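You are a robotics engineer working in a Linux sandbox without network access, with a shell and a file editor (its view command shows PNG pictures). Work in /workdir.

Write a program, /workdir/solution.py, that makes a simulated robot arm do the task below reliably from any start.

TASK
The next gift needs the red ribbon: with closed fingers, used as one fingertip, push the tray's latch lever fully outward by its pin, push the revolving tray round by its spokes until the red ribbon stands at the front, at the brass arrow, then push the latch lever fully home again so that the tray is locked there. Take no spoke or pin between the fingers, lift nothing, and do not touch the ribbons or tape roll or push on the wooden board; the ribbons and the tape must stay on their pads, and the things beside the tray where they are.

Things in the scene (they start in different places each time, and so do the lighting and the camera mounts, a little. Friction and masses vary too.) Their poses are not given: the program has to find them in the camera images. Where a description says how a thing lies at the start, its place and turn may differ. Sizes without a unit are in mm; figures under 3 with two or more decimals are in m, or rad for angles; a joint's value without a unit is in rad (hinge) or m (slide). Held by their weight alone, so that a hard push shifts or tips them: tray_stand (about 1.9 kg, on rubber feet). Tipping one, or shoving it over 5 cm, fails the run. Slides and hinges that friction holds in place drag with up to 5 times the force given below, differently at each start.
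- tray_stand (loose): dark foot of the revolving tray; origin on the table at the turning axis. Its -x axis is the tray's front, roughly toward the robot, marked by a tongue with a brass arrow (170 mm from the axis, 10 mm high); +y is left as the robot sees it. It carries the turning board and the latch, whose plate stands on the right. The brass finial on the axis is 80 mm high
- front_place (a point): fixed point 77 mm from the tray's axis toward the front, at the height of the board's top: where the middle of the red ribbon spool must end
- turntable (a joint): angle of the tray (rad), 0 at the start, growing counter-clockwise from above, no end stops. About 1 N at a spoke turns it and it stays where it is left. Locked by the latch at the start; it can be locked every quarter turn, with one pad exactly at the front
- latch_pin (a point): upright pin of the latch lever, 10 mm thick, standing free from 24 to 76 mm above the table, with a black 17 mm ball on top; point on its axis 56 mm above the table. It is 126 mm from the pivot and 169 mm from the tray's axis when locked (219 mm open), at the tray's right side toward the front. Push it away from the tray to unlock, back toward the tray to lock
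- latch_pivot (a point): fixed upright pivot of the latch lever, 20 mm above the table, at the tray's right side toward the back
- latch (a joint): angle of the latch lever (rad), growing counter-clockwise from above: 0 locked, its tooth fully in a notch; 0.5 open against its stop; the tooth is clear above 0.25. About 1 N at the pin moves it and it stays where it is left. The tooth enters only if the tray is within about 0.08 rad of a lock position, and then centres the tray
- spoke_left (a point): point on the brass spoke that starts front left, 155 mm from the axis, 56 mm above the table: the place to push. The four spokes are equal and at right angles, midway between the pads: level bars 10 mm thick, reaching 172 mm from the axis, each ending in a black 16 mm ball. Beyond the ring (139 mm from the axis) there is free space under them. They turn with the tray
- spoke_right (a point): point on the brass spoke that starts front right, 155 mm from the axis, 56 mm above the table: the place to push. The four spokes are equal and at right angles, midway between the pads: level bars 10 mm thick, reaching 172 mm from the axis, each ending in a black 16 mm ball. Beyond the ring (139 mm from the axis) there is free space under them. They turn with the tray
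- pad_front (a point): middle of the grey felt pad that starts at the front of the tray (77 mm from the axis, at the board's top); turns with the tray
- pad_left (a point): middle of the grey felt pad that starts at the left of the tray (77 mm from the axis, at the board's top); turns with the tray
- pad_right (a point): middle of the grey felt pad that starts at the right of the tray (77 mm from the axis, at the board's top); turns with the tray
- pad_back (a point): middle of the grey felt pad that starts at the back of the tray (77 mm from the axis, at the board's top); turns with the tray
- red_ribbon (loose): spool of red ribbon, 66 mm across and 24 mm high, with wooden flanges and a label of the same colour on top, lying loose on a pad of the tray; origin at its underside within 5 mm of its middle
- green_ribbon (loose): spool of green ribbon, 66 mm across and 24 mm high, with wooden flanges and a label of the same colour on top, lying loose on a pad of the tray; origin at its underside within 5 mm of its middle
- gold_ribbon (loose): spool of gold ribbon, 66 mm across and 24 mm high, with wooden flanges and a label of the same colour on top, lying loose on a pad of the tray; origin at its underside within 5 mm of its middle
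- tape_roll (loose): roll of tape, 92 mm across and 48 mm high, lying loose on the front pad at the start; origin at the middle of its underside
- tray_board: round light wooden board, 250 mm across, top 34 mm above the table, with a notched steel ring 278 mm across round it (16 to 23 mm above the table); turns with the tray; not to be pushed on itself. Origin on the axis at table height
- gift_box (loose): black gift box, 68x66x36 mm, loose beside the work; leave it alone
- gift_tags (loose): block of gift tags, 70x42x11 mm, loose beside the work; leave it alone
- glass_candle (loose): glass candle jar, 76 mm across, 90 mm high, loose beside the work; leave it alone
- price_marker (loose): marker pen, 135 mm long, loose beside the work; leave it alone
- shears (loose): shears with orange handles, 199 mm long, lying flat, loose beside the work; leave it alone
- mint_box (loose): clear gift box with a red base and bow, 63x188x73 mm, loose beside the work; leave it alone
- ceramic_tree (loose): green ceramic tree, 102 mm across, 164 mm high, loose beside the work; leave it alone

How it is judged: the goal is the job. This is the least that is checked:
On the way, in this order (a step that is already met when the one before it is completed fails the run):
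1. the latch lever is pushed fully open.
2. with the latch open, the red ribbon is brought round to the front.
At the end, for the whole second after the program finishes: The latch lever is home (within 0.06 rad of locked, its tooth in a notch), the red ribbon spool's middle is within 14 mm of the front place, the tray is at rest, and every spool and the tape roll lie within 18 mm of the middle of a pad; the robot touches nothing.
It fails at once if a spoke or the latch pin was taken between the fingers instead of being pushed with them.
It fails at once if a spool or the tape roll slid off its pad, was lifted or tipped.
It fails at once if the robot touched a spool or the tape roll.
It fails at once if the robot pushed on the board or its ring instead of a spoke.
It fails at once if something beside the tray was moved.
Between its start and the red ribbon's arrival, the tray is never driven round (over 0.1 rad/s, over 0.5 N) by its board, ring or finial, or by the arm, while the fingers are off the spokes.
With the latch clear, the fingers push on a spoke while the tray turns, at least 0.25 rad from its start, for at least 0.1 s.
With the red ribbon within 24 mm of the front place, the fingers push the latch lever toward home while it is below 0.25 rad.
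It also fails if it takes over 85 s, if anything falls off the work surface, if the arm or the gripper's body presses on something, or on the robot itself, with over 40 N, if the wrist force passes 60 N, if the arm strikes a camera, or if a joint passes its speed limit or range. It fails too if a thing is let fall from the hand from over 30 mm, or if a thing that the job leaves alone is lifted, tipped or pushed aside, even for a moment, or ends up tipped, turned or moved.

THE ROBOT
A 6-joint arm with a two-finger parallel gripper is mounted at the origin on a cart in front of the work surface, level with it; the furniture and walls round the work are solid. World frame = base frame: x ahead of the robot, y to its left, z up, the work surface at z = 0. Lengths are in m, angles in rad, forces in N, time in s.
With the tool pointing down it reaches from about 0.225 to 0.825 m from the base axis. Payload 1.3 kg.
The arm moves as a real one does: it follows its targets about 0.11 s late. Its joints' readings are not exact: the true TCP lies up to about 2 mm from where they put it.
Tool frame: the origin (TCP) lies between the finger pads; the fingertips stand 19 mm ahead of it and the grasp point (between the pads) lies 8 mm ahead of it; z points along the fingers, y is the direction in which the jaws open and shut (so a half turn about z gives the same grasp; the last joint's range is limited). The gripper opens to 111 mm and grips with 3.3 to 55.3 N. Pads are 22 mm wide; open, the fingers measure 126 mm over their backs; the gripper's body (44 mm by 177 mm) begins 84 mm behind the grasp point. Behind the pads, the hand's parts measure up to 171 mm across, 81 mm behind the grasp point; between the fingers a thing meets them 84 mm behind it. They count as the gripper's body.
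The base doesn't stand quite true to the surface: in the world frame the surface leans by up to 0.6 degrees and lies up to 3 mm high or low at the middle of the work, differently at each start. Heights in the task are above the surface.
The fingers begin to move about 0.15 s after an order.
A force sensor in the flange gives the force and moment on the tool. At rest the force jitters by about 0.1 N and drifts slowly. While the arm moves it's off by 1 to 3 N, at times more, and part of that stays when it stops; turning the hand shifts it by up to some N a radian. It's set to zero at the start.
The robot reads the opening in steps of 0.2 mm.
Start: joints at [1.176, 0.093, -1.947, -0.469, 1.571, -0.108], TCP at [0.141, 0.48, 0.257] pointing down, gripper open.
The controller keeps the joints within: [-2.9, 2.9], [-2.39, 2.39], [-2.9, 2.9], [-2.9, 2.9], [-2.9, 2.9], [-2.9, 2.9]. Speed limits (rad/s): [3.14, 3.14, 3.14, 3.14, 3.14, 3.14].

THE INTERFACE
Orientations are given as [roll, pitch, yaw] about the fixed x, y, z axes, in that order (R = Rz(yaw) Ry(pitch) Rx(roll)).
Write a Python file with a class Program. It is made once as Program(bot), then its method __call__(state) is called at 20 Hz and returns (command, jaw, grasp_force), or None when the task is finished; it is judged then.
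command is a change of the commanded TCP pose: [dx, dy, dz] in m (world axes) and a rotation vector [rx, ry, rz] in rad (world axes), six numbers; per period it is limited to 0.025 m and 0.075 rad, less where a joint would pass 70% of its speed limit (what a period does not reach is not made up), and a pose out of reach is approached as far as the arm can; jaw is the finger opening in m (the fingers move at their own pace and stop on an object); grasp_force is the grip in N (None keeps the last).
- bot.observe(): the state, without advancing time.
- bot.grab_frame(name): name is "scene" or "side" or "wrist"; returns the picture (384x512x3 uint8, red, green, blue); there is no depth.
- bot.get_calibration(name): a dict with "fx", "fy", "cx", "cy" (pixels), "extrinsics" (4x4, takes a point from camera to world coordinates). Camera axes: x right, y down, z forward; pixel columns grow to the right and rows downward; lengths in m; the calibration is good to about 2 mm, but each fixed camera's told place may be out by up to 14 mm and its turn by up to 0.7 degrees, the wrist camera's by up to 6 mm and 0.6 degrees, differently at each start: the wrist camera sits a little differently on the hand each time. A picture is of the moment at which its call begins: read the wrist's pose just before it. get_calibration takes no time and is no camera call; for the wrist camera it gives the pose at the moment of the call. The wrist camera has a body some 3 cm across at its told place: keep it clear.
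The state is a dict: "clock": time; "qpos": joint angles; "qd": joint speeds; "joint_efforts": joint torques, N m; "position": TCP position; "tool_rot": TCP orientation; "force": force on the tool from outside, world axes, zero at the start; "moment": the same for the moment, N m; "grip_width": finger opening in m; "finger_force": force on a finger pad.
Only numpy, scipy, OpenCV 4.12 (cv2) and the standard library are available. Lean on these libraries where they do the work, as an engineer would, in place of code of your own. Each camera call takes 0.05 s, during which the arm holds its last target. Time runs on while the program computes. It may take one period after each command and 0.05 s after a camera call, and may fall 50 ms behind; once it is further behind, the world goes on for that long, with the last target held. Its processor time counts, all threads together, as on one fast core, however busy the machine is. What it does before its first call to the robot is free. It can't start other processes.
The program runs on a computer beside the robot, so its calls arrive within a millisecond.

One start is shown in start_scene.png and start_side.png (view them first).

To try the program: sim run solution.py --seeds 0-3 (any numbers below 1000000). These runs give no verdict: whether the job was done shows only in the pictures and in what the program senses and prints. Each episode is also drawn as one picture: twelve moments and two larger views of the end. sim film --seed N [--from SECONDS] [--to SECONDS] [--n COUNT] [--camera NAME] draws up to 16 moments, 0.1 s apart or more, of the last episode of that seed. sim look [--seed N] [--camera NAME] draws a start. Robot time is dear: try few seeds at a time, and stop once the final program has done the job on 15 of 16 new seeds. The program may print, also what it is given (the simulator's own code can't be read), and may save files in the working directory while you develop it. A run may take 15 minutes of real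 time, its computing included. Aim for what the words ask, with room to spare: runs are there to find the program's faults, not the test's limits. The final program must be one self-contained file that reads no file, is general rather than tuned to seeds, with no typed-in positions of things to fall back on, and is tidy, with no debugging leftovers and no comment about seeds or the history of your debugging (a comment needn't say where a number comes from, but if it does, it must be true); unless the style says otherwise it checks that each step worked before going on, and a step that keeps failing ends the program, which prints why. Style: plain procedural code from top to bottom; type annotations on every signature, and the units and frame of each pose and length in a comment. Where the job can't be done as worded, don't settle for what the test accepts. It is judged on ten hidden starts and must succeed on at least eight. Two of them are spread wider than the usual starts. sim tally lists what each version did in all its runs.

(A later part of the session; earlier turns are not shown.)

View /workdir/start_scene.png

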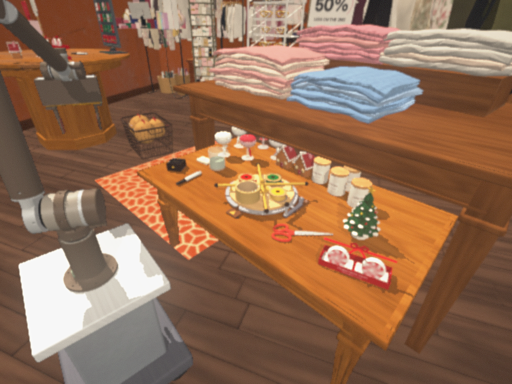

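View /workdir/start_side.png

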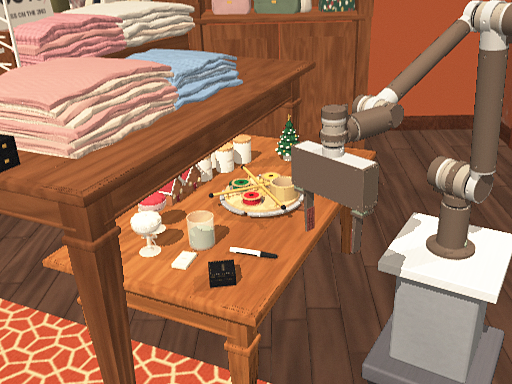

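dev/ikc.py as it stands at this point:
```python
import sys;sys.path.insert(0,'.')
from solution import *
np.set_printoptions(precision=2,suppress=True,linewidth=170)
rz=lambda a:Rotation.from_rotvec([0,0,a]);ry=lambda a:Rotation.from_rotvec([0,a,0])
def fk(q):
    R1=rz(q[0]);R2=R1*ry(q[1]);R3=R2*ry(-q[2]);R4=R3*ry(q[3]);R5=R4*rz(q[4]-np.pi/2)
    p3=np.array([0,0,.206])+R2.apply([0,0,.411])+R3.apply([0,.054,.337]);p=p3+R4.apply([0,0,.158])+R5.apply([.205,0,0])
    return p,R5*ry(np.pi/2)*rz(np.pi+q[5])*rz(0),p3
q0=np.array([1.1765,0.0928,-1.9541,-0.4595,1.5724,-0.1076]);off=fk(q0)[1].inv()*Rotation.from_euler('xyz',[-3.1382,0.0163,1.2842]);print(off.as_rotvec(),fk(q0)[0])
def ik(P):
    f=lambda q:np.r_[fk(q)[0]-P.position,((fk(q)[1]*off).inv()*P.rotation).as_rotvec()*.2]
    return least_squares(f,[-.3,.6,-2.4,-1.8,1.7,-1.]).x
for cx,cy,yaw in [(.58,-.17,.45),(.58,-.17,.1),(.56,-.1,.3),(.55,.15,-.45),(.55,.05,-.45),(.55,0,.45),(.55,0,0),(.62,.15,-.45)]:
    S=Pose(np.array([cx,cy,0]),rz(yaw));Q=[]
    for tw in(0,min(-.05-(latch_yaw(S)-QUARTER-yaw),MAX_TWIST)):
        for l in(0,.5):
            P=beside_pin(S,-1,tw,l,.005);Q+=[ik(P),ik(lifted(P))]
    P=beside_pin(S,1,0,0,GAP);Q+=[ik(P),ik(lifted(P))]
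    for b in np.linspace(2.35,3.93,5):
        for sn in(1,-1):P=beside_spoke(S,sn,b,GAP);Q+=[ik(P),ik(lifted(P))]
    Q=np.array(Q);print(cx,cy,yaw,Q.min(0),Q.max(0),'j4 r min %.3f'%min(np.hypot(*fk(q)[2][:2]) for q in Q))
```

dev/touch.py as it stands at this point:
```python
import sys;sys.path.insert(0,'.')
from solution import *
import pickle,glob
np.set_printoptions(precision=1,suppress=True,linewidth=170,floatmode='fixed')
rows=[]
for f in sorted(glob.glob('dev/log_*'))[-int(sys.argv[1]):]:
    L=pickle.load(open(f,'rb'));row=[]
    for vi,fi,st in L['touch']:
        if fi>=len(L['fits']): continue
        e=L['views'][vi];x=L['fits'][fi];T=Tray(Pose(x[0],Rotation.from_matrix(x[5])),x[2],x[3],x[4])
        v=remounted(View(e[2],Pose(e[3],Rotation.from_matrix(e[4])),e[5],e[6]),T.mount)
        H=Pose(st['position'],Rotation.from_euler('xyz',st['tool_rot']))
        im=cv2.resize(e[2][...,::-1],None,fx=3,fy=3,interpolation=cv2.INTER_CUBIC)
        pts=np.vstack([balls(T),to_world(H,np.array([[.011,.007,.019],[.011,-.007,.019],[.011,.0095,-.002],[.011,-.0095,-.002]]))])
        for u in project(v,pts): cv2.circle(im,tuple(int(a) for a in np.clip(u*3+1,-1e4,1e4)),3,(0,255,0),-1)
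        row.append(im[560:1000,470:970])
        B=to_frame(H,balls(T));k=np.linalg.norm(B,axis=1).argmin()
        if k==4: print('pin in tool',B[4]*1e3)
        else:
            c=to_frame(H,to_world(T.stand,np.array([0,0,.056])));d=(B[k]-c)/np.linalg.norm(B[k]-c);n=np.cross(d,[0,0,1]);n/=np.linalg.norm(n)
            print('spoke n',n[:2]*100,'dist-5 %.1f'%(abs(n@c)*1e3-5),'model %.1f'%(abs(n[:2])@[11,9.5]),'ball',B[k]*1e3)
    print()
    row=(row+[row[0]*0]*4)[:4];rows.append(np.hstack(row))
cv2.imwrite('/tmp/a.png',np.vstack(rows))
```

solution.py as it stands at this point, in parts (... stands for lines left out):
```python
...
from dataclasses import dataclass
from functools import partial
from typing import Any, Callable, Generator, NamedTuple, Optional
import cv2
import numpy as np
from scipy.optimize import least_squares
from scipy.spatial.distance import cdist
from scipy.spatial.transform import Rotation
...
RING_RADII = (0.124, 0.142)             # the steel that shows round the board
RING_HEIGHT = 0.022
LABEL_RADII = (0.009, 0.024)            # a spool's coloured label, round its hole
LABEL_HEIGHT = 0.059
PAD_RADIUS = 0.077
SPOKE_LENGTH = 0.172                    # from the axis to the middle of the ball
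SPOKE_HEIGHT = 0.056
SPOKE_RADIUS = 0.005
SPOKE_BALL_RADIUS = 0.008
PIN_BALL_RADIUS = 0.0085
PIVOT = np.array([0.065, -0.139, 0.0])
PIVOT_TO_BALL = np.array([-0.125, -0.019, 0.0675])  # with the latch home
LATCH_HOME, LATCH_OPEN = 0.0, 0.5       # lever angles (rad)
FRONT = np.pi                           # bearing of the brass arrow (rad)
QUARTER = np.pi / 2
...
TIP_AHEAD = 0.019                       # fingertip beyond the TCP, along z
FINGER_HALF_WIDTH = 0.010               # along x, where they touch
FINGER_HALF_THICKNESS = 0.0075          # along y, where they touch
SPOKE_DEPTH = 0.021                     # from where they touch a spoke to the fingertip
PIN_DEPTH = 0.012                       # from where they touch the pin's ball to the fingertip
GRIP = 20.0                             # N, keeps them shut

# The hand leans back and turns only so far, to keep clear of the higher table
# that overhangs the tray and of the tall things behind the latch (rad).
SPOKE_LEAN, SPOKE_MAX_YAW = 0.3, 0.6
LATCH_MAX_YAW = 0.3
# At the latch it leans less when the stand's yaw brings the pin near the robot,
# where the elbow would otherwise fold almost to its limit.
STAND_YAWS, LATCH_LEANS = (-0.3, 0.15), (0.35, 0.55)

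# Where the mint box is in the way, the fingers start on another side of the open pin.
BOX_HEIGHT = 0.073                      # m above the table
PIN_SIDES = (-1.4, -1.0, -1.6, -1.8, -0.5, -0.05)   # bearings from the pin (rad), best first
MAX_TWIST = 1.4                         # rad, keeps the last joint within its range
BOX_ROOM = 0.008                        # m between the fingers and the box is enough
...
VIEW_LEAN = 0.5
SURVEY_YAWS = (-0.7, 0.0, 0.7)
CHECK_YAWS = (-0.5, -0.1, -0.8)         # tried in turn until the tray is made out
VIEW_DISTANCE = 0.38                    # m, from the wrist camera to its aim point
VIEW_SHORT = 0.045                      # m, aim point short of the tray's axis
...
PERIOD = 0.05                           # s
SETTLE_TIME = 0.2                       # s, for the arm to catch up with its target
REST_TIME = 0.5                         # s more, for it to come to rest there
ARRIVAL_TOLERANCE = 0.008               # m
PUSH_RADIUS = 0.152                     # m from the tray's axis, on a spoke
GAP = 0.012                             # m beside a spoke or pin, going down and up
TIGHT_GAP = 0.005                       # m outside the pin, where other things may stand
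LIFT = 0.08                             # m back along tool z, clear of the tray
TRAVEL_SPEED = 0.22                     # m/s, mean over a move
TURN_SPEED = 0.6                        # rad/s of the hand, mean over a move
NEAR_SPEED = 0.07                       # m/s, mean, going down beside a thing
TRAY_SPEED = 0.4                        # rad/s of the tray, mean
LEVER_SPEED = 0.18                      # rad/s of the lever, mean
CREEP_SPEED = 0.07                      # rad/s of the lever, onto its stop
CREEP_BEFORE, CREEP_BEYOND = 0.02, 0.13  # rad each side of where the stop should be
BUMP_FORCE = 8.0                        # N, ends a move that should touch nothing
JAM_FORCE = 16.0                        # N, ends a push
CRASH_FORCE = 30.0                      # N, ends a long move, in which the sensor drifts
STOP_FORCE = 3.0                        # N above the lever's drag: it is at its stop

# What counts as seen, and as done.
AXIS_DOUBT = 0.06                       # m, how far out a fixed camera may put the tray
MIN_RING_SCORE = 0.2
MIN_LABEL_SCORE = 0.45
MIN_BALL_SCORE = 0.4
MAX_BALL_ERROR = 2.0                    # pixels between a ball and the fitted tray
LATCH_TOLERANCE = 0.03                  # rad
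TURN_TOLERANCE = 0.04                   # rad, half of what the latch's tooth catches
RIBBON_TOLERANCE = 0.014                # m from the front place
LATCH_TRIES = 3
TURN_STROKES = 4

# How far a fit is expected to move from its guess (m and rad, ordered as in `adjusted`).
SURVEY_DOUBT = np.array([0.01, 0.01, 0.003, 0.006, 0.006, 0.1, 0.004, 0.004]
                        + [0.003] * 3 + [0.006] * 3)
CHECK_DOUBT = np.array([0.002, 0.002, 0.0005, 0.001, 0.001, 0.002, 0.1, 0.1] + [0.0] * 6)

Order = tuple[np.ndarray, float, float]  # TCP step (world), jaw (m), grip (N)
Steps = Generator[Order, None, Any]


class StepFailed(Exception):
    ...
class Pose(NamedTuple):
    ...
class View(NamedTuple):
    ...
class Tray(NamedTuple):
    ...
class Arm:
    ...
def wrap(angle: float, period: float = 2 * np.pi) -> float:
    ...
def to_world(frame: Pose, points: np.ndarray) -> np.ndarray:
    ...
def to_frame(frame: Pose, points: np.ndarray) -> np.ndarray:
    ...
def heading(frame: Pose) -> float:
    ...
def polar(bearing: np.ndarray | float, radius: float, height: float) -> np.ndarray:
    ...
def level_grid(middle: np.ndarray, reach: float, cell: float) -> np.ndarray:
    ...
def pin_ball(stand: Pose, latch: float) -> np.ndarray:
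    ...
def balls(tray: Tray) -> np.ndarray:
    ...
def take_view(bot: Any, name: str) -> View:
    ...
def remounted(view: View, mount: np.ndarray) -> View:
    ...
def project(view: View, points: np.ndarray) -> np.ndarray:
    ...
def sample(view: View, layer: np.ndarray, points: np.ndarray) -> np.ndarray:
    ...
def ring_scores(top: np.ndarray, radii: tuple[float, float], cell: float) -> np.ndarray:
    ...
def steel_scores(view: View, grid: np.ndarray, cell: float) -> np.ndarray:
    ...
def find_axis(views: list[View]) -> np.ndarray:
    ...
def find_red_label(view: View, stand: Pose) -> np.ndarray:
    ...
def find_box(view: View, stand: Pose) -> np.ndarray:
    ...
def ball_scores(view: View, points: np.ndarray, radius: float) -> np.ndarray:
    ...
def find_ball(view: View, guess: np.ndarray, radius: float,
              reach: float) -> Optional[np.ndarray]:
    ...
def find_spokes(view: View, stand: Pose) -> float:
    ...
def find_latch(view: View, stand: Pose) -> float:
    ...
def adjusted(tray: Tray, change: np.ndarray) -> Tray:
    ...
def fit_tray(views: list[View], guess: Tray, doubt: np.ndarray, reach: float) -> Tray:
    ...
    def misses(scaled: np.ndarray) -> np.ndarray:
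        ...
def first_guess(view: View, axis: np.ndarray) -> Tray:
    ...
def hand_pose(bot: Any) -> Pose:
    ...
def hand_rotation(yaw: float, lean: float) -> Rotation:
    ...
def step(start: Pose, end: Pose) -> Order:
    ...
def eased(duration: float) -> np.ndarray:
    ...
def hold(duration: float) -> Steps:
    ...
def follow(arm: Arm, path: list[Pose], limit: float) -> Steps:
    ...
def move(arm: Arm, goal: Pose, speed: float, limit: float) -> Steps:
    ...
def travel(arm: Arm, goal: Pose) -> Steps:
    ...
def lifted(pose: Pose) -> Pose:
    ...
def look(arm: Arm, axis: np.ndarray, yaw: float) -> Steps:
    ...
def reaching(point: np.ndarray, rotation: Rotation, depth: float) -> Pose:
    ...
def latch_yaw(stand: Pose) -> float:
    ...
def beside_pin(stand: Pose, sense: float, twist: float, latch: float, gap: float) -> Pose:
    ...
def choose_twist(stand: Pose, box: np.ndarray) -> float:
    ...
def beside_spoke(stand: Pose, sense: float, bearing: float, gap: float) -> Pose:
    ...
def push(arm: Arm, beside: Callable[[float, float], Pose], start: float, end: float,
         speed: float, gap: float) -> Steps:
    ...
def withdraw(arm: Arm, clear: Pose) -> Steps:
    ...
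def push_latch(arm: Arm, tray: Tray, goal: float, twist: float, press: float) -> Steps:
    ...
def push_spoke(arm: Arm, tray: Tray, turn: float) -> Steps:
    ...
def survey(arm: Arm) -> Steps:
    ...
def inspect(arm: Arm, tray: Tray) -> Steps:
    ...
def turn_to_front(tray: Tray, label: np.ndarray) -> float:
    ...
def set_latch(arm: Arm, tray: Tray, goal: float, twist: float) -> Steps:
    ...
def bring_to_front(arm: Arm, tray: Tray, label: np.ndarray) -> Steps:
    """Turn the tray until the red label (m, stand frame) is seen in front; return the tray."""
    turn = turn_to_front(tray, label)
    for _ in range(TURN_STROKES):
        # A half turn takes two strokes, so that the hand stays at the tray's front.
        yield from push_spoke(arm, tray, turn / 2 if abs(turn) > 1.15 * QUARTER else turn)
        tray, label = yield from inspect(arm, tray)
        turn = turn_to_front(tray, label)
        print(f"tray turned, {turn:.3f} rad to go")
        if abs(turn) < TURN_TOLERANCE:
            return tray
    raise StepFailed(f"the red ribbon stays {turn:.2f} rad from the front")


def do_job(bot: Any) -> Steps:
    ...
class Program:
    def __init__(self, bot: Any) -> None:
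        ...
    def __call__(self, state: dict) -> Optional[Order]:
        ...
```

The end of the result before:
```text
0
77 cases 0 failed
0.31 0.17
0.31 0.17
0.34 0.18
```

```bash
cd /workdir; for r in 2000-2003 2004-2007; do sim run solution.py --seeds $r | grep -v drawn; done; sim tally | tail -1
```

```text
seed 2000: ran (44.91 s, 0.41 s of it while the program computed)
  peaks (forces smoothed over 0.04 s; joint_speed as a share of its limit): {'wrist_N': 8.82, 'joint_speed': 0.72}
  printed:
    tray at [0.553 0.046 0.003] m, yaw 0.00 rad; the red ribbon is 1.57 rad from the front
    latch pushed to 0.498 rad
    tray turned, 0.015 rad to go
    latch pushed to -0.004 rad
    done: the tray is locked, the red ribbon 3.6 mm from the front place
seed 2001: ran (64.65 s, 0.5 s of it while the program computed)
  peaks (forces smoothed over 0.04 s; joint_speed as a share of its limit): {'wrist_N': 9.28, 'joint_speed': 0.63}
  printed:
    tray at [ 0.563  0.024 -0.001] m, yaw 0.27 rad; the red ribbon is 1.57 rad from the front
    latch pushed to 0.497 rad
    tray turned, 0.049 rad to go
    tray turned, 0.049 rad to go
    tray turned, 0.048 rad to go
    tray turned, 0.049 rad to go
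    stopped: the red ribbon stays 0.05 rad from the front
seed 2002: ran (58.44 s, 0.44 s of it while the program computed)
  peaks (forces smoothed over 0.04 s; joint_speed as a share of its limit): {'wrist_N': 7.74, 'joint_speed': 0.64}
  printed:
    tray at [ 0.565 -0.072  0.002] m, yaw 0.10 rad; the red ribbon is -3.14 rad from the front
    latch pushed to 0.493 rad
    tray turned, -1.574 rad to go
    tray turned, -0.002 rad to go
    latch pushed to -0.003 rad
    done: the tray is locked, the red ribbon 4.7 mm from the front place
seed 2003: ran (63.33 s, 0.53 s of it while the program computed)
  peaks (forces smoothed over 0.04 s; joint_speed as a share of its limit): {'wrist_N': 9.86, 'joint_speed': 0.61}
  printed:
    tray at [ 0.585  0.023 -0.003] m, yaw 0.30 rad; the red ribbon is 1.57 rad from the front
    latch pushed to 0.498 rad
    tray turned, 0.054 rad to go
    tray turned, 0.053 rad to go
    tray turned, 0.053 rad to go
    tray turned, 0.053 rad to go
    stopped: the red ribbon stays 0.05 rad from the front
4 run
seed 2004: ran (45.03 s, 0.43 s of it while the program computed)
  peaks (forces smoothed over 0.04 s; joint_speed as a share of its limit): {'wrist_N': 7.43, 'joint_speed': 0.68}
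  printed:
    tray at [0.567 0.031 0.   ] m, yaw 0.10 rad; the red ribbon is 1.57 rad from the front
    latch pushed to 0.493 rad
    tray turned, 0.014 rad to go
    latch pushed to -0.005 rad
    done: the tray is locked, the red ribbon 4.8 mm from the front place
seed 2005: ran (46.79 s, 0.44 s of it while the program computed)
  peaks (forces smoothed over 0.04 s; joint_speed as a share of its limit): {'wrist_N': 7.0, 'joint_speed': 0.68}
  printed:
    tray at [0.576 0.048 0.001] m, yaw 0.05 rad; the red ribbon is 1.57 rad from the front
    latch pushed to 0.490 rad
    tray turned, 0.022 rad to go
    latch pushed to -0.006 rad
    done: the tray is locked, the red ribbon 3.4 mm from the front place
seed 2006: ran (46.79 s, 0.39 s of it while the program computed)
  peaks (forces smoothed over 0.04 s; joint_speed as a share of its limit): {'wrist_N': 9.07, 'joint_speed': 0.65}
  printed:
    tray at [ 0.56  -0.071 -0.   ] m, yaw 0.10 rad; the red ribbon is -1.57 rad from the front
    latch pushed to 0.494 rad
    tray turned, -0.006 rad to go
    latch pushed to -0.006 rad
    done: the tray is locked, the red ribbon 5.4 mm from the front place
seed 2007: ran (46.53 s, 0.38 s of it while the program computed)
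  peaks (forces smoothed over 0.04 s; joint_speed as a share of its limit): {'wrist_N': 8.53, 'joint_speed': 0.69}
  printed:
    tray at [ 0.563 -0.039 -0.   ] m, yaw -0.16 rad; the red ribbon is 1.57 rad from the front
    latch pushed to 0.494 rad
    tray turned, 0.012 rad to go
    latch pushed to -0.004 rad
    done: the tray is locked, the red ribbon 5.8 mm from the front place
4 run
version 9, solution.py as it stands: 8 runs, on seeds 2000-2007; peak wrist force 10 N, highest fall 0 mm, largest shift of a thing to be left alone 0 mm
```

```bash
cd /workdir; python3 - <<'E'
s=open('solution.py').read()
def rep(a,b):
    global s
    assert s.count(a)==1,(s.count(a),a)
    s=s.replace(a,b)
rep("SPOKE_MAX_YAW = 0.3, 0.6","SPOKE_MAX_YAW = 0.3, 1.1")
rep("TURN_STROKES = 4\n","TURN_STROKES = 4\nMAX_SHORTFALL = 0.1                     # rad; a stroke that lacks more was cut short\n")
rep('''    for _ in range(TURN_STROKES):
        # A half turn takes two strokes, so that the hand stays at the tray's front.
        yield from push_spoke(arm, tray, turn / 2 if abs(turn) > 1.15 * QUARTER else turn)
        tray, label = yield from inspect(arm, tray)
        turn = turn_to_front(tray, label)
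        print(f"tray turned, {turn:.3f} rad to go")
        if abs(turn) < TURN_TOLERANCE:
            return tray
''','''    extra = 0.0                         # rad by which the tray stays behind the fingers
    for _ in range(TURN_STROKES):
        # A half turn takes two strokes, so that the hand stays at the tray's front.
        stroke = turn / 2 if abs(turn) > 1.15 * QUARTER else turn
        expected = turn - stroke
        yield from push_spoke(arm, tray, stroke + np.sign(stroke) * extra)
        tray, label = yield from inspect(arm, tray)
        turn = turn_to_front(tray, label)
        print(f"tray turned, {turn:.3f} rad to go")
        if abs(turn) < TURN_TOLERANCE:
            return tray
        shortfall = np.sign(stroke) * wrap(turn - expected)
        if abs(shortfall) < MAX_SHORTFALL:
            extra = max(extra + shortfall, 0.0)
''')
open('solution.py','w').write(s)
E
python3 dev/ikc.py; cat > dev/clr.py <<'E'
import sys;sys.path.insert(0,'.')
from solution import *
# furthest reach (+x from the tray's axis, mm) of hand, camera and wrist, by height band
body=np.array([[x,y,z] for x in(-.022,.022) for y in np.linspace(-.0885,.0885,5) for z in np.linspace(-.073,-.17,6)]+[[.082+a,.015+b,-.147+c] for a in(-.02,.02) for b in(-.02,.02) for c in(-.02,.02)]+[[.04*np.cos(t),.04*np.sin(t),z] for t in np.arange(0,6.3,.5) for z in(-.18,-.21,-.25)])
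for yaw in(-.45,-.3,0,.3,.45):
    S=Pose(np.zeros(3),Rotation.from_euler('z',yaw));o=''
    sp=[beside_spoke(S,sn,FRONT-sn*np.pi/4+sn*u,g) for sn in(1,-1) for u in np.linspace(0,QUARTER,9) for g in(0,GAP)]
    la=lambda tw:[beside_pin(S,-1,tw,l,TIGHT_GAP) for l in np.linspace(0,.5,11)]
    for n,Ps in(('spoke',sp),('latch',la(0)),('twist',la(min(-.05-(latch_yaw(S)-QUARTER-yaw),MAX_TWIST)))):
        P=np.vstack([to_world(q,body) for p in Ps for q in(p,lifted(p))])
        o+='%s: z>.27 %4.0f z>.19 %4.0f lowest %3.0f | '%(n,P[P[:,2]>.27,0].max()*1e3,P[P[:,2]>.19,0].max()*1e3,P[:,2].min()*1e3)
    print('%5.2f'%yaw,o)
E
python3 dev/clr.py
```

```text
[ 0.  0. -0.] [0.14 0.48 0.25]
0.58 -0.17 0.45 [-0.82  0.25 -2.56 -1.87  1.57 -2.4 ] [-0.33  0.91 -1.53 -0.59  2.06  0.01] j4 r min 0.220
0.58 -0.17 0.1 [-0.89  0.25 -2.56 -1.87  1.41 -2.42] [-0.13  0.81 -1.73 -0.77  2.06  0.54] j4 r min 0.221
0.56 -0.1 0.3 [-0.79  0.19 -2.66 -1.99  1.45 -2.38] [-0.06  0.8  -1.82 -0.73  2.05  0.42] j4 r min 0.184
0.55 0.15 -0.45 [-0.3   0.18 -2.67 -2.    1.27 -1.31] [ 0.59  0.67 -1.79 -0.72  1.67  1.7 ] j4 r min 0.180
0.55 0.05 -0.45 [-0.57  0.18 -2.71 -2.06  1.27 -1.56] [ 0.43  0.65 -1.97 -0.86  1.75  1.53] j4 r min 0.169
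0.55 0 0.45 [-0.62  0.16 -2.71 -2.06  1.43 -2.2 ] [ 0.14  0.78 -1.94 -0.84  2.    0.46] j4 r min 0.167
0.55 0 0 [-0.72  0.16 -2.71 -2.06  1.3  -2.14] [ 0.31  0.66 -2.19 -1.09  1.98  1.08] j4 r min 0.168
0.62 0.15 -0.45 [-0.25  0.29 -2.47 -1.8   1.27 -1.27] [ 0.53  0.77 -1.59 -0.65  1.67  1.63] j4 r min 0.248
-0.45 spoke: z>.27   32 z>.19   43 lowest 117 | latch: z>.27 -102 z>.19  -75 lowest 135 | twist: z>.27  -78 z>.19  -59 lowest 119 | 
-0.30 spoke: z>.27    7 z>.19   18 lowest 117 | latch: z>.27  -68 z>.19  -40 lowest 135 | twist: z>.27  -53 z>.19  -27 lowest 119 | 
 0.00 spoke: z>.27  -39 z>.19  -23 lowest 117 | latch: z>.27  -26 z>.19   10 lowest 128 | twist: z>.27  -16 z>.19   19 lowest 105 | 
 0.30 spoke: z>.27    7 z>.19   18 lowest 117 | latch: z>.27   25 z>.19   64 lowest 124 | twist: z>.27   38 z>.19   86 lowest  99 | 
 0.45 spoke: z>.27   32 z>.19   43 lowest 117 | latch: z>.27   57 z>.19   96 lowest 124 | twist: z>.27   70 z>.19  118 lowest  99 |
```

```bash
cd /workdir; cat solution.py dev/tail.py > dev/logged.py; sim run dev/logged.py --seeds 2001,2003 | grep -v drawn; python3 dev/touch.py 2; cat solution.py > dev/fault.py; cat >> dev/fault.py <<'E'

SPOKE_RADIUS = 0.015
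_pl = push_latch
_n = [0]
def push_latch(arm, tray, goal, twist, press):
    _n[0] += 1
    if _n[0] == 2:
        beside = partial(beside_pin, tray.stand, -1.0, twist)
        a = yield from push(arm, beside, tray.latch, 0.06, LEVER_SPEED, TIGHT_GAP)
        yield from withdraw(arm, beside(a, GAP))
    else:
        yield from _pl(arm, tray, goal, twist, press)
E
sim run dev/fault.py --seeds 20 | grep -v drawn; sim tally | tail -3
```

View /tmp/a.png

```text
seed 2001: ran (47.88 s, 0.57 s of it while the program computed)
  peaks (forces smoothed over 0.04 s; joint_speed as a share of its limit): {'wrist_N': 9.52, 'joint_speed': 0.63}
  printed:
    tray at [ 0.563  0.024 -0.001] m, yaw 0.27 rad; the red ribbon is 1.57 rad from the front
    latch pushed to 0.496 rad
    tray turned, 0.013 rad to go
    box points 0 twist 0.00
    latch pushed to -0.004 rad
    done: the tray is locked, the red ribbon 4.3 mm from the front place
    dev/log_1799216824236.pkl
seed 2003: ran (46.66 s, 0.56 s of it while the program computed)
  peaks (forces smoothed over 0.04 s; joint_speed as a share of its limit): {'wrist_N': 9.84, 'joint_speed': 0.61}
  printed:
    tray at [ 0.585  0.023 -0.003] m, yaw 0.30 rad; the red ribbon is 1.57 rad from the front
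    latch pushed to 0.498 rad
    tray turned, 0.008 rad to go
    box points 0 twist 0.00
    latch pushed to -0.005 rad
    done: the tray is locked, the red ribbon 4.6 mm from the front place
    dev/log_1799216828569.pkl
2 run
pin in tool [ 0.9 14.2  7.3]
spoke n [ -1.3 100.0] dist-5 5.8 model 9.6 ball [-18.0  10.5  -8.3]
pin in tool [  2.5 -17.2   8.8]

pin in tool [-1.8 14.6  6.1]
spoke n [ -0.7 100.0] dist-5 6.4 model 9.6 ball [-18.1  11.2  -7.3]
pin in tool [  2.2 -17.1   8.6]

seed 20: ran (66.04 s, 0.69 s of it while the program computed)
  peaks (forces smoothed over 0.04 s; joint_speed as a share of its limit): {'wrist_N': 10.24, 'joint_speed': 0.65}
  printed:
    tray at [ 0.599 -0.075  0.002] m, yaw 0.02 rad; the red ribbon is -1.57 rad from the front
    latch pushed to 0.497 rad
    tray turned, -0.060 rad to go
    tray turned, -0.008 rad to go
    latch pushed to 0.051 rad
    trying another view: too few of the spokes and the latch pin are to be seen
    trying another view: too few of the spokes and the latch pin are to be seen
    trying another view: too few of the spokes and the latch pin are to be seen
    stopped: the tray can no longer be made out in any view
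1 run
version 10, dev/logged.py: 2 runs, on seeds 2001,2003; peak wrist force 10 N, highest fall 0 mm, largest shift of a thing to be left alone 0 mm
version 11, dev/fault.py: 1 runs, on seeds 20; peak wrist force 10 N, highest fall 0 mm, largest shift of a thing to be left alone 0 mm
The program as it stands hasn't run.
```

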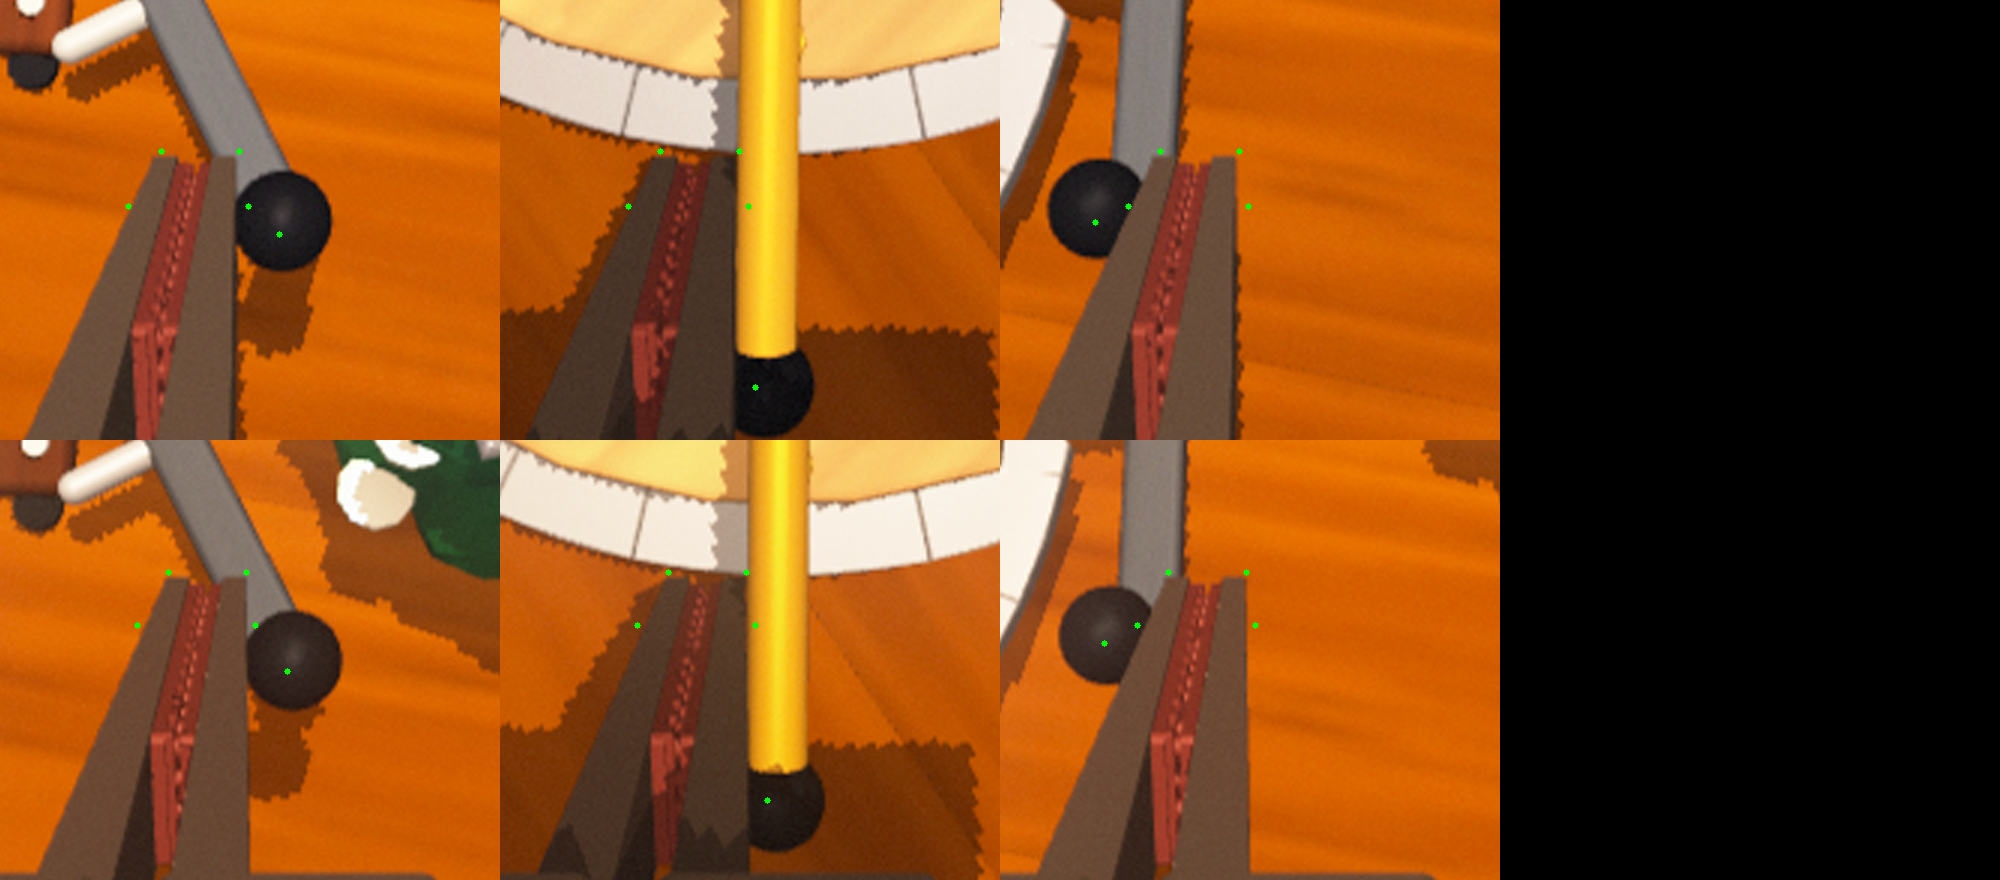

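```bash
cd /workdir; sim film --seed 20 --from 54 --to 59 --n 8 --camera wrist; python3 - <<'E'
s=open('solution.py').read()
def rep(a,b):
    global s
    assert s.count(a)==1,(s.count(a),a)
    s=s.replace(a,b)
rep("CREEP_BEFORE, CREEP_BEYOND = 0.02, 0.13  # rad each side of where the stop should be\n",
    "CREEP_BEFORE = 0.02                     # rad before where the stop should be\nCREEP_BEYOND = 0.055                    # rad past it: the arm's give, too little to shove the stand\n")
rep("np.array([0.002, 0.002, 0.0005, 0.001, 0.001, 0.002, 0.1, 0.1]","np.array([0.004, 0.004, 0.0005, 0.001, 0.001, 0.008, 0.1, 0.1]")
rep("too little to shove the stand","and no more")
open('solution.py','w').write(s)
E
cat > dev/shift.py <<'E'
import sys;sys.path.insert(0,'.')
from solution import *
import pickle,glob
rng=np.random.default_rng(1);E=[];bad=0
for f in sorted(glob.glob('dev/log_*'))[1:]:
    L=pickle.load(open(f,'rb'));x=L['fits'][-1];e=L['views'][-1]
    if abs(x[3])>.1: continue
    v=View(e[2],Pose(e[3],Rotation.from_matrix(e[4])),e[5],e[6]);tv=remounted(v,x[4])
    for i in range(5):
        k=float(i>0);a=rng.uniform(0,6.3)
        S=Pose(x[0]+k*polar(a,.005,0),Rotation.from_euler('z',k*rng.uniform(-.03,.03))*Rotation.from_matrix(x[5]))
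        try:
            T=fit_tray([v],Tray(S,find_spokes(tv,S),find_latch(tv,S),x[4]),CHECK_DOUBT,.01)
            E.append((k,np.linalg.norm(T.stand.position-x[0])*1e3,heading(T.stand)-x[1],T.latch-x[3],wrap(T.spokes-x[2],QUARTER)))
        except StepFailed: bad+=1
E=np.array(E);print(len(E),'lost',bad);print('true prior',abs(E[E[:,0]==0]).max(0).round(4));print('shifted',abs(E[E[:,0]==1]).max(0).round(4))
E
python3 dev/shift.py; ls -t pics | head -1
```

```text
picture: /workdir/pics/part_3_20.png
60 lost 0
true prior [0.     0.3265 0.0053 0.0033 0.0051]
shifted [1.     0.4492 0.0076 0.0048 0.0066]
part_3_20.png
```

View /workdir/pics/part_3_20.png

```bash
cd /workdir; (cat solution.py; sed -n '/^SPOKE_RADIUS = 0.015/,$p' dev/fault.py) > dev/fault2.py; sim run dev/fault2.py --seeds 20 | grep -v drawn
```

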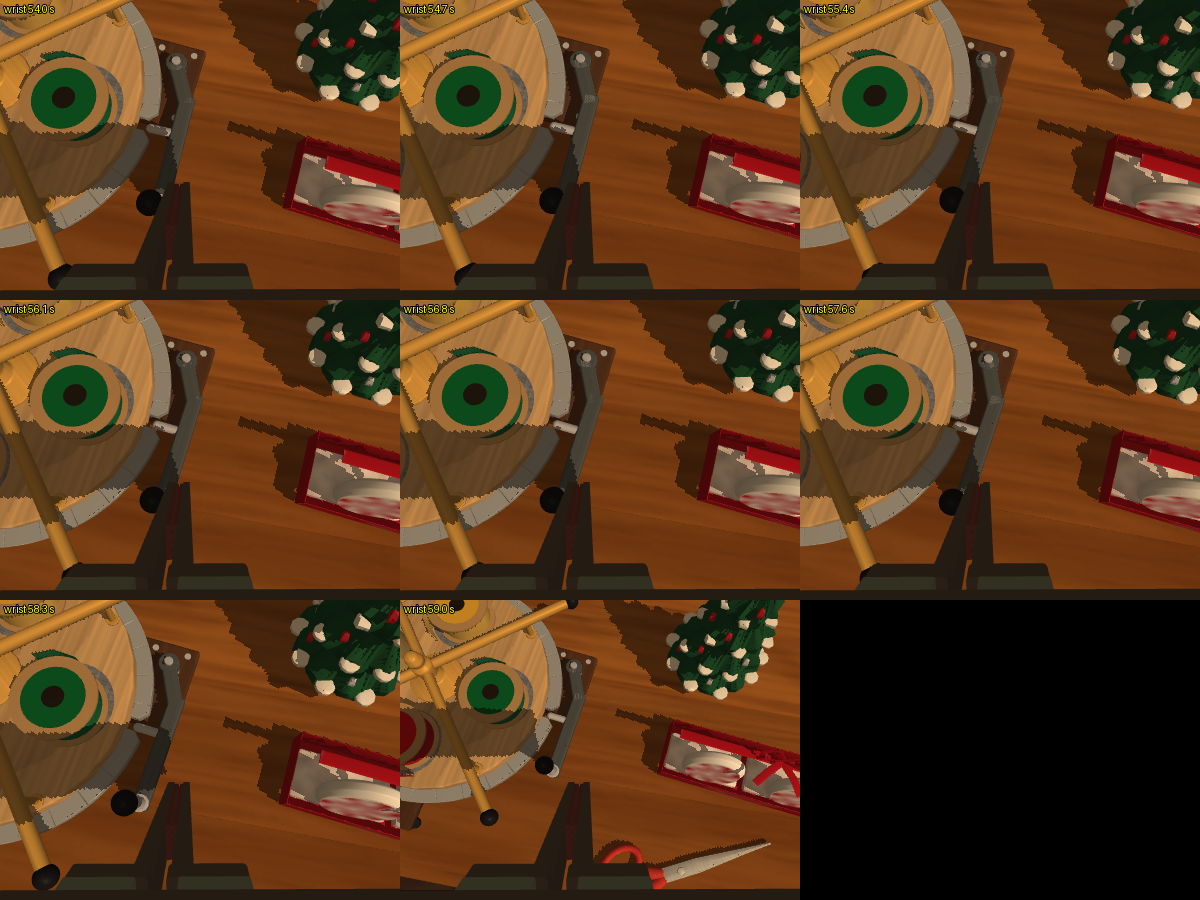

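```text
seed 20: ran (64.67 s, 0.57 s of it while the program computed)
  peaks (forces smoothed over 0.04 s; joint_speed as a share of its limit): {'wrist_N': 9.69, 'joint_speed': 0.65}
  printed:
    tray at [ 0.599 -0.075  0.002] m, yaw 0.02 rad; the red ribbon is -1.57 rad from the front
    latch pushed to 0.499 rad
    tray turned, -0.059 rad to go
    tray turned, 0.006 rad to go
    latch pushed to 0.052 rad
    latch pushed to -0.006 rad
    done: the tray is locked, the red ribbon 2.1 mm from the front place
1 run
```

```bash
cd /workdir; for r in 3000-3003 3004-3007; do sim run solution.py --seeds $r | grep -v -e drawn -e printed; done; sim tally | tail -1
```

```text
seed 3000: ran (47.06 s, 0.41 s of it while the program computed)
  peaks (forces smoothed over 0.04 s; joint_speed as a share of its limit): {'wrist_N': 7.33, 'joint_speed': 0.68}
    tray at [ 0.563 -0.016 -0.001] m, yaw -0.18 rad; the red ribbon is -1.57 rad from the front
    latch pushed to 0.496 rad
    tray turned, 0.005 rad to go
    latch pushed to -0.005 rad
    done: the tray is locked, the red ribbon 2.5 mm from the front place
seed 3001: ran (45.48 s, 0.38 s of it while the program computed)
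  peaks (forces smoothed over 0.04 s; joint_speed as a share of its limit): {'wrist_N': 7.24, 'joint_speed': 0.66}
    tray at [ 0.564 -0.019  0.003] m, yaw 0.13 rad; the red ribbon is 1.57 rad from the front
    latch pushed to 0.491 rad
    tray turned, 0.012 rad to go
    latch pushed to -0.006 rad
    done: the tray is locked, the red ribbon 4.5 mm from the front place
seed 3002: ran (47.09 s, 0.39 s of it while the program computed)
  peaks (forces smoothed over 0.04 s; joint_speed as a share of its limit): {'wrist_N': 7.13, 'joint_speed': 0.69}
    tray at [0.594 0.114 0.002] m, yaw -0.05 rad; the red ribbon is 1.57 rad from the front
    latch pushed to 0.493 rad
    tray turned, 0.005 rad to go
    latch pushed to -0.006 rad
    done: the tray is locked, the red ribbon 5.0 mm from the front place
seed 3003: ran (46.97 s, 0.42 s of it while the program computed)
  peaks (forces smoothed over 0.04 s; joint_speed as a share of its limit): {'wrist_N': 8.36, 'joint_speed': 0.66}
    tray at [0.571 0.001 0.   ] m, yaw 0.11 rad; the red ribbon is -1.57 rad from the front
    latch pushed to 0.499 rad
    tray turned, 0.013 rad to go
    latch pushed to -0.003 rad
    done: the tray is locked, the red ribbon 5.5 mm from the front place
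4 run
seed 3004: ran (47.21 s, 0.41 s of it while the program computed)
  peaks (forces smoothed over 0.04 s; joint_speed as a share of its limit): {'wrist_N': 8.15, 'joint_speed': 0.69}
    tray at [0.566 0.03  0.003] m, yaw -0.18 rad; the red ribbon is -1.57 rad from the front
    latch pushed to 0.495 rad
    tray turned, 0.000 rad to go
    latch pushed to -0.004 rad
    done: the tray is locked, the red ribbon 2.6 mm from the front place
seed 3005: ran (47.06 s, 0.41 s of it while the program computed)
  peaks (forces smoothed over 0.04 s; joint_speed as a share of its limit): {'wrist_N': 9.18, 'joint_speed': 0.64}
    tray at [ 0.589 -0.012  0.003] m, yaw 0.12 rad; the red ribbon is -1.57 rad from the front
    latch pushed to 0.494 rad
    tray turned, 0.007 rad to go
    latch pushed to -0.006 rad
    done: the tray is locked, the red ribbon 2.7 mm from the front place
seed 3006: ran (46.74 s, 0.39 s of it while the program computed)
  peaks (forces smoothed over 0.04 s; joint_speed as a share of its limit): {'wrist_N': 10.38, 'joint_speed': 0.69}
    tray at [ 0.574 -0.026  0.002] m, yaw -0.10 rad; the red ribbon is 1.57 rad from the front
    latch pushed to 0.493 rad
    tray turned, 0.010 rad to go
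    latch pushed to -0.005 rad
    done: the tray is locked, the red ribbon 6.0 mm from the front place
seed 3007: ran (45.62 s, 0.42 s of it while the program computed)
  peaks (forces smoothed over 0.04 s; joint_speed as a share of its limit): {'wrist_N': 7.79, 'joint_speed': 0.7}
    tray at [0.559 0.147 0.002] m, yaw 0.12 rad; the red ribbon is 1.57 rad from the front
    latch pushed to 0.497 rad
    tray turned, -0.006 rad to go
    latch pushed to -0.004 rad
    done: the tray is locked, the red ribbon 4.5 mm from the front place
4 run
version 13, solution.py as it stands: 8 runs, on seeds 3000-3007; peak wrist force 10 N, highest fall 0 mm, largest shift of a thing to be left alone 0 mm
```

```bash
cd /workdir; for r in 3008-3011 3012-3015; do sim run solution.py --seeds $r | grep -v -e drawn -e printed; done; sim tally; python3 -c "
import cv2,glob,numpy as np
T=[]
for s in range(3000,3016):
    im=cv2.imread(glob.glob('pics/film_*_%d.png'%s)[0])[675:,:600];T.append(cv2.resize(im,(480,360),interpolation=cv2.INTER_AREA))
cv2.imwrite('/tmp/a.png',np.vstack([np.hstack(T[i:i+4]) for i in range(0,16,4)]))"
```

View /tmp/a.png

```text
seed 3008: ran (60.04 s, 0.49 s of it while the program computed)
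  peaks (forces smoothed over 0.04 s; joint_speed as a share of its limit): {'wrist_N': 6.7, 'joint_speed': 0.65}
    tray at [0.598 0.082 0.002] m, yaw 0.15 rad; the red ribbon is -3.14 rad from the front
    latch pushed to 0.501 rad
    tray turned, 1.577 rad to go
    tray turned, -0.001 rad to go
    latch pushed to -0.002 rad
    done: the tray is locked, the red ribbon 2.4 mm from the front place
seed 3009: ran (59.13 s, 0.47 s of it while the program computed)
  peaks (forces smoothed over 0.04 s; joint_speed as a share of its limit): {'wrist_N': 7.77, 'joint_speed': 0.69}
    tray at [ 0.569  0.128 -0.001] m, yaw -0.18 rad; the red ribbon is -3.14 rad from the front
    latch pushed to 0.499 rad
    tray turned, -1.563 rad to go
    tray turned, 0.010 rad to go
    latch pushed to -0.003 rad
    done: the tray is locked, the red ribbon 3.3 mm from the front place
seed 3010: ran (45.06 s, 0.41 s of it while the program computed)
  peaks (forces smoothed over 0.04 s; joint_speed as a share of its limit): {'wrist_N': 8.22, 'joint_speed': 0.66}
    tray at [ 0.561 -0.072  0.002] m, yaw -0.24 rad; the red ribbon is 1.57 rad from the front
    latch pushed to 0.499 rad
    tray turned, 0.012 rad to go
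    latch pushed to -0.003 rad
    done: the tray is locked, the red ribbon 5.1 mm from the front place
seed 3011: ran (59.27 s, 0.47 s of it while the program computed)
  peaks (forces smoothed over 0.04 s; joint_speed as a share of its limit): {'wrist_N': 7.09, 'joint_speed': 0.69}
    tray at [0.586 0.07  0.004] m, yaw 0.03 rad; the red ribbon is -3.14 rad from the front
    latch pushed to 0.494 rad
    tray turned, -1.564 rad to go
    tray turned, 0.007 rad to go
    latch pushed to -0.006 rad
    done: the tray is locked, the red ribbon 4.0 mm from the front place
4 run
seed 3012: ran (46.91 s, 0.46 s of it while the program computed)
  peaks (forces smoothed over 0.04 s; joint_speed as a share of its limit): {'wrist_N': 8.87, 'joint_speed': 0.7}
    tray at [0.563 0.007 0.003] m, yaw -0.07 rad; the red ribbon is -1.57 rad from the front
    latch pushed to 0.498 rad
    tray turned, -0.004 rad to go
    latch pushed to -0.005 rad
    done: the tray is locked, the red ribbon 2.5 mm from the front place
seed 3013: ran (47.2 s, 0.4 s of it while the program computed)
  peaks (forces smoothed over 0.04 s; joint_speed as a share of its limit): {'wrist_N': 9.25, 'joint_speed': 0.66}
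    tray at [ 0.559  0.02  -0.001] m, yaw -0.28 rad; the red ribbon is -1.57 rad from the front
    latch pushed to 0.499 rad
    tray turned, 0.009 rad to go
    latch pushed to -0.003 rad
    done: the tray is locked, the red ribbon 3.4 mm from the front place
seed 3014: ran (47.58 s, 0.38 s of it while the program computed)
  peaks (forces smoothed over 0.04 s; joint_speed as a share of its limit): {'wrist_N': 8.54, 'joint_speed': 0.6}
    tray at [ 0.569 -0.034  0.001] m, yaw 0.30 rad; the red ribbon is -1.57 rad from the front
    latch pushed to 0.503 rad
    tray turned, 0.003 rad to go
    latch pushed to -0.001 rad
    done: the tray is locked, the red ribbon 5.3 mm from the front place
seed 3015: ran (58.91 s, 0.56 s of it while the program computed)
  peaks (forces smoothed over 0.04 s; joint_speed as a share of its limit): {'wrist_N': 7.28, 'joint_speed': 0.66}
    tray at [ 0.572 -0.102  0.001] m, yaw -0.10 rad; the red ribbon is -3.14 rad from the front
    latch pushed to 0.493 rad
    tray turned, -1.551 rad to go
    tray turned, 0.017 rad to go
    latch pushed to -0.005 rad
    done: the tray is locked, the red ribbon 3.6 mm from the front place
4 run
versions 1-1: 1 runs
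version 2, dev/collect.py: 3 runs, on seeds 0-2; peak wrist force 1 N, highest fall 0 mm, largest shift of a thing to be left alone 0 mm
version 3, dev/logged.py: 1 runs, on seeds 0; peak wrist force 10 N, highest fall 0 mm, largest shift of a thing to be left alone 0 mm
version 4, dev/logged.py: 2 runs, on seeds 1-2; peak wrist force 8 N, highest fall 0 mm, largest shift of a thing to be left alone 0 mm
version 5, dev/logged.py: 4 runs, on seeds 11,15,20,25; peak wrist force 11 N, highest fall 0 mm, largest shift of a thing to be left alone 1 mm
version 6, dev/logged.py: 3 runs, on seeds 25,162,246; peak wrist force 14 N, highest fall 0 mm, largest shift of a thing to be left alone 0 mm
version 7, dev/logged.py: 2 runs, on seeds 25,162; peak wrist force 10 N, highest fall 0 mm, largest shift of a thing to be left alone 0 mm
version 8, solution.py: 8 runs, on seeds 1000-1007; peak wrist force 11 N, highest fall 0 mm, largest shift of a thing to be left alone 0 mm
version 9, solution.py: 8 runs, on seeds 2000-2007; peak wrist force 10 N, highest fall 0 mm, largest shift of a thing to be left alone 0 mm
version 10, dev/logged.py: 2 runs, on seeds 2001,2003; peak wrist force 10 N, highest fall 0 mm, largest shift of a thing to be left alone 0 mm
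version 11, dev/fault.py: 1 runs, on seeds 20; peak wrist force 10 N, highest fall 0 mm, largest shift of a thing to be left alone 0 mm
version 12, dev/fault2.py: 1 runs, on seeds 20; peak wrist force 10 N, highest fall 0 mm, largest shift of a thing to be left alone 0 mm
version 13, solution.py as it stands: 16 runs, on seeds 3000-3015; peak wrist force 10 N, highest fall 0 mm, largest shift of a thing to be left alone 0 mm
```

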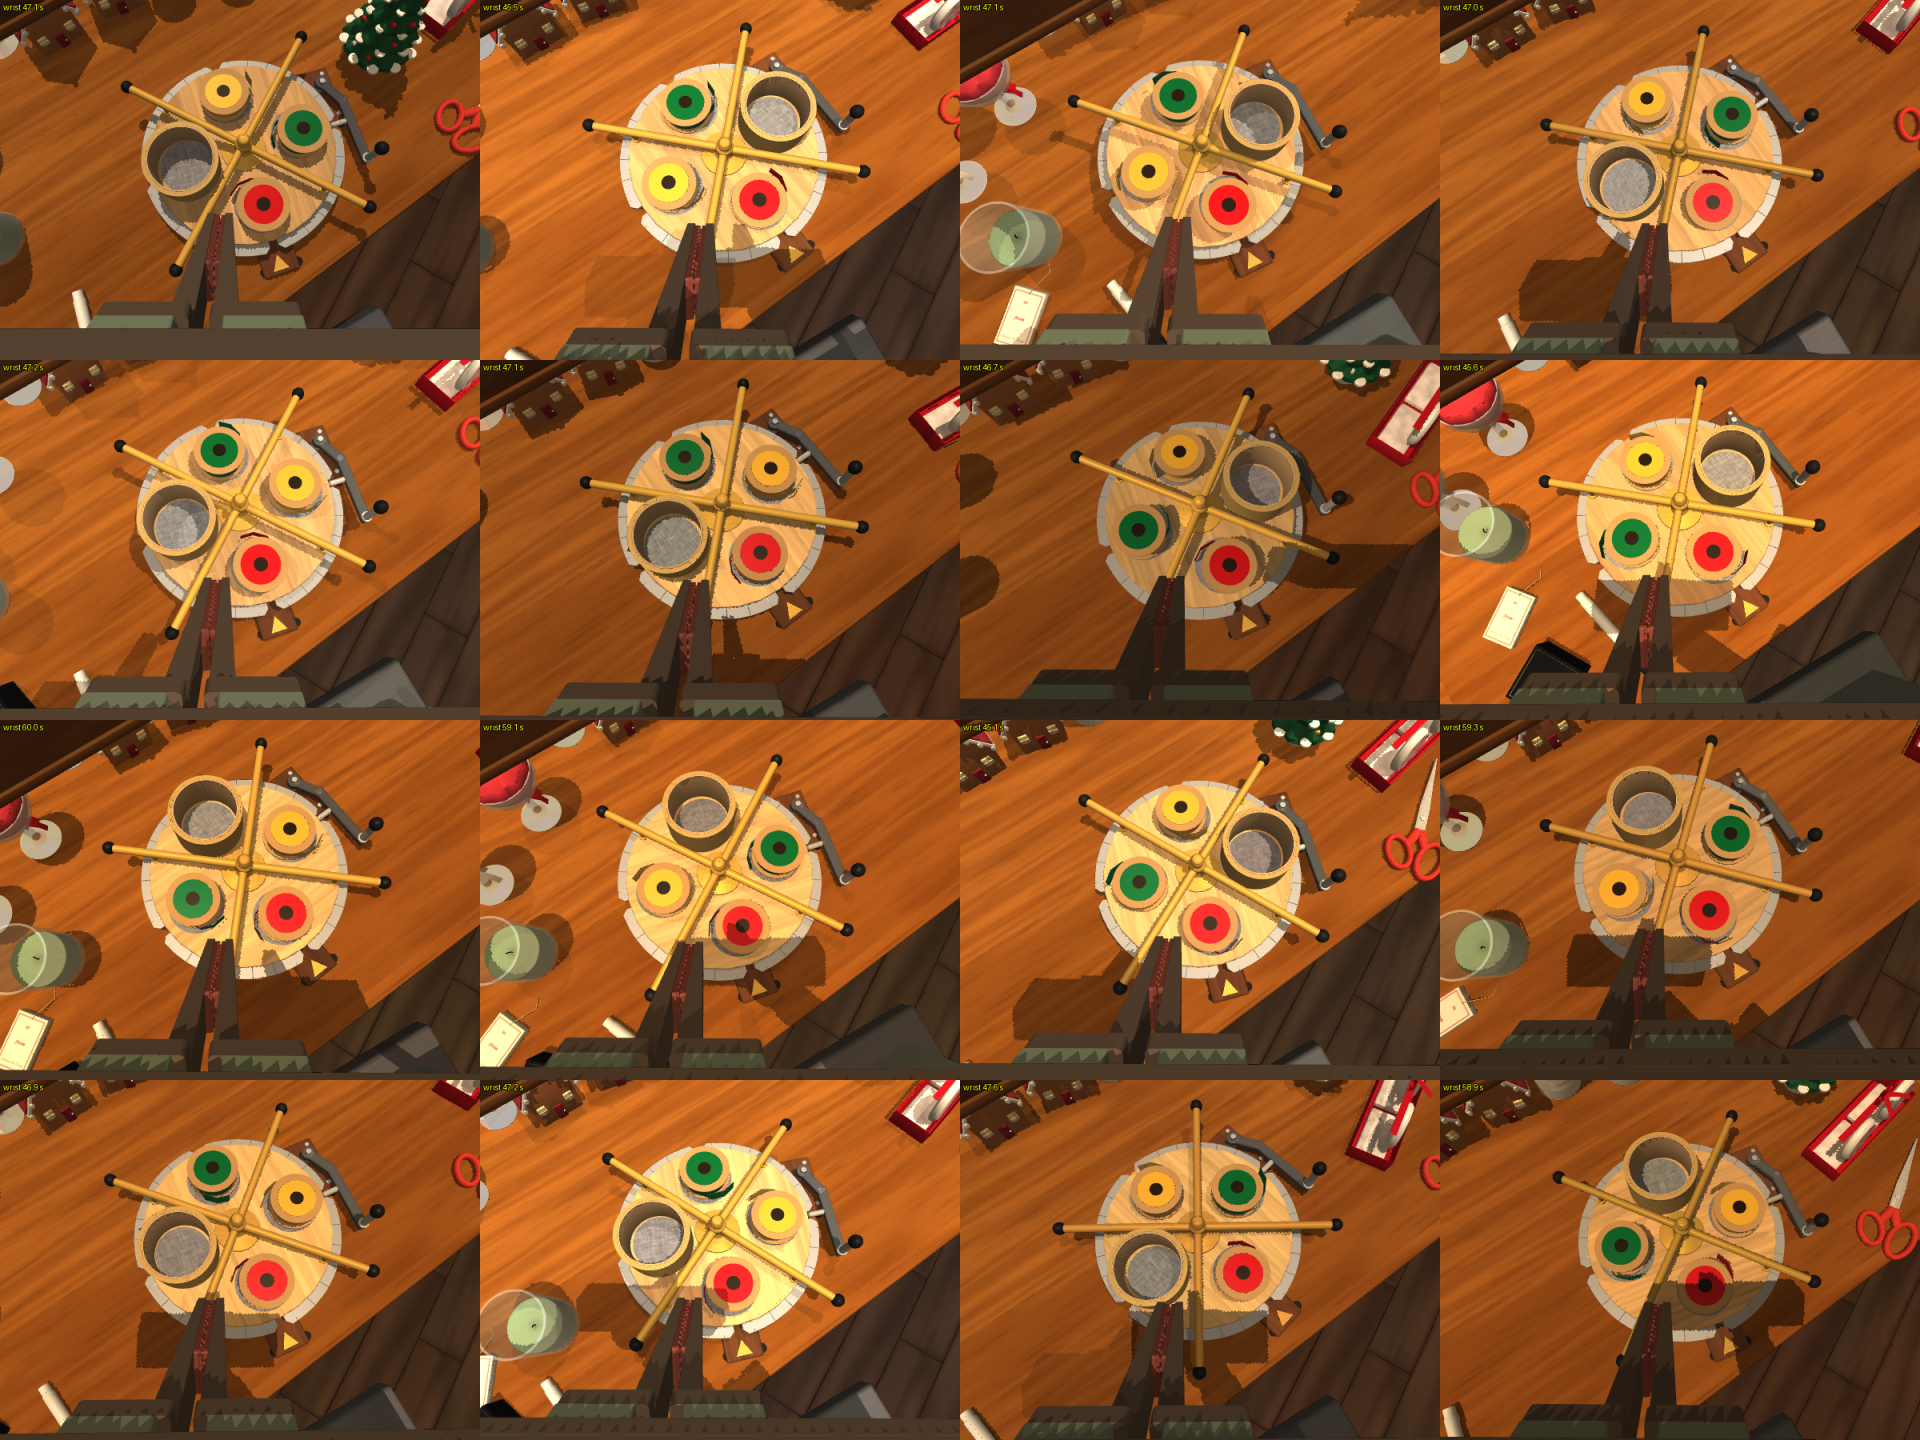

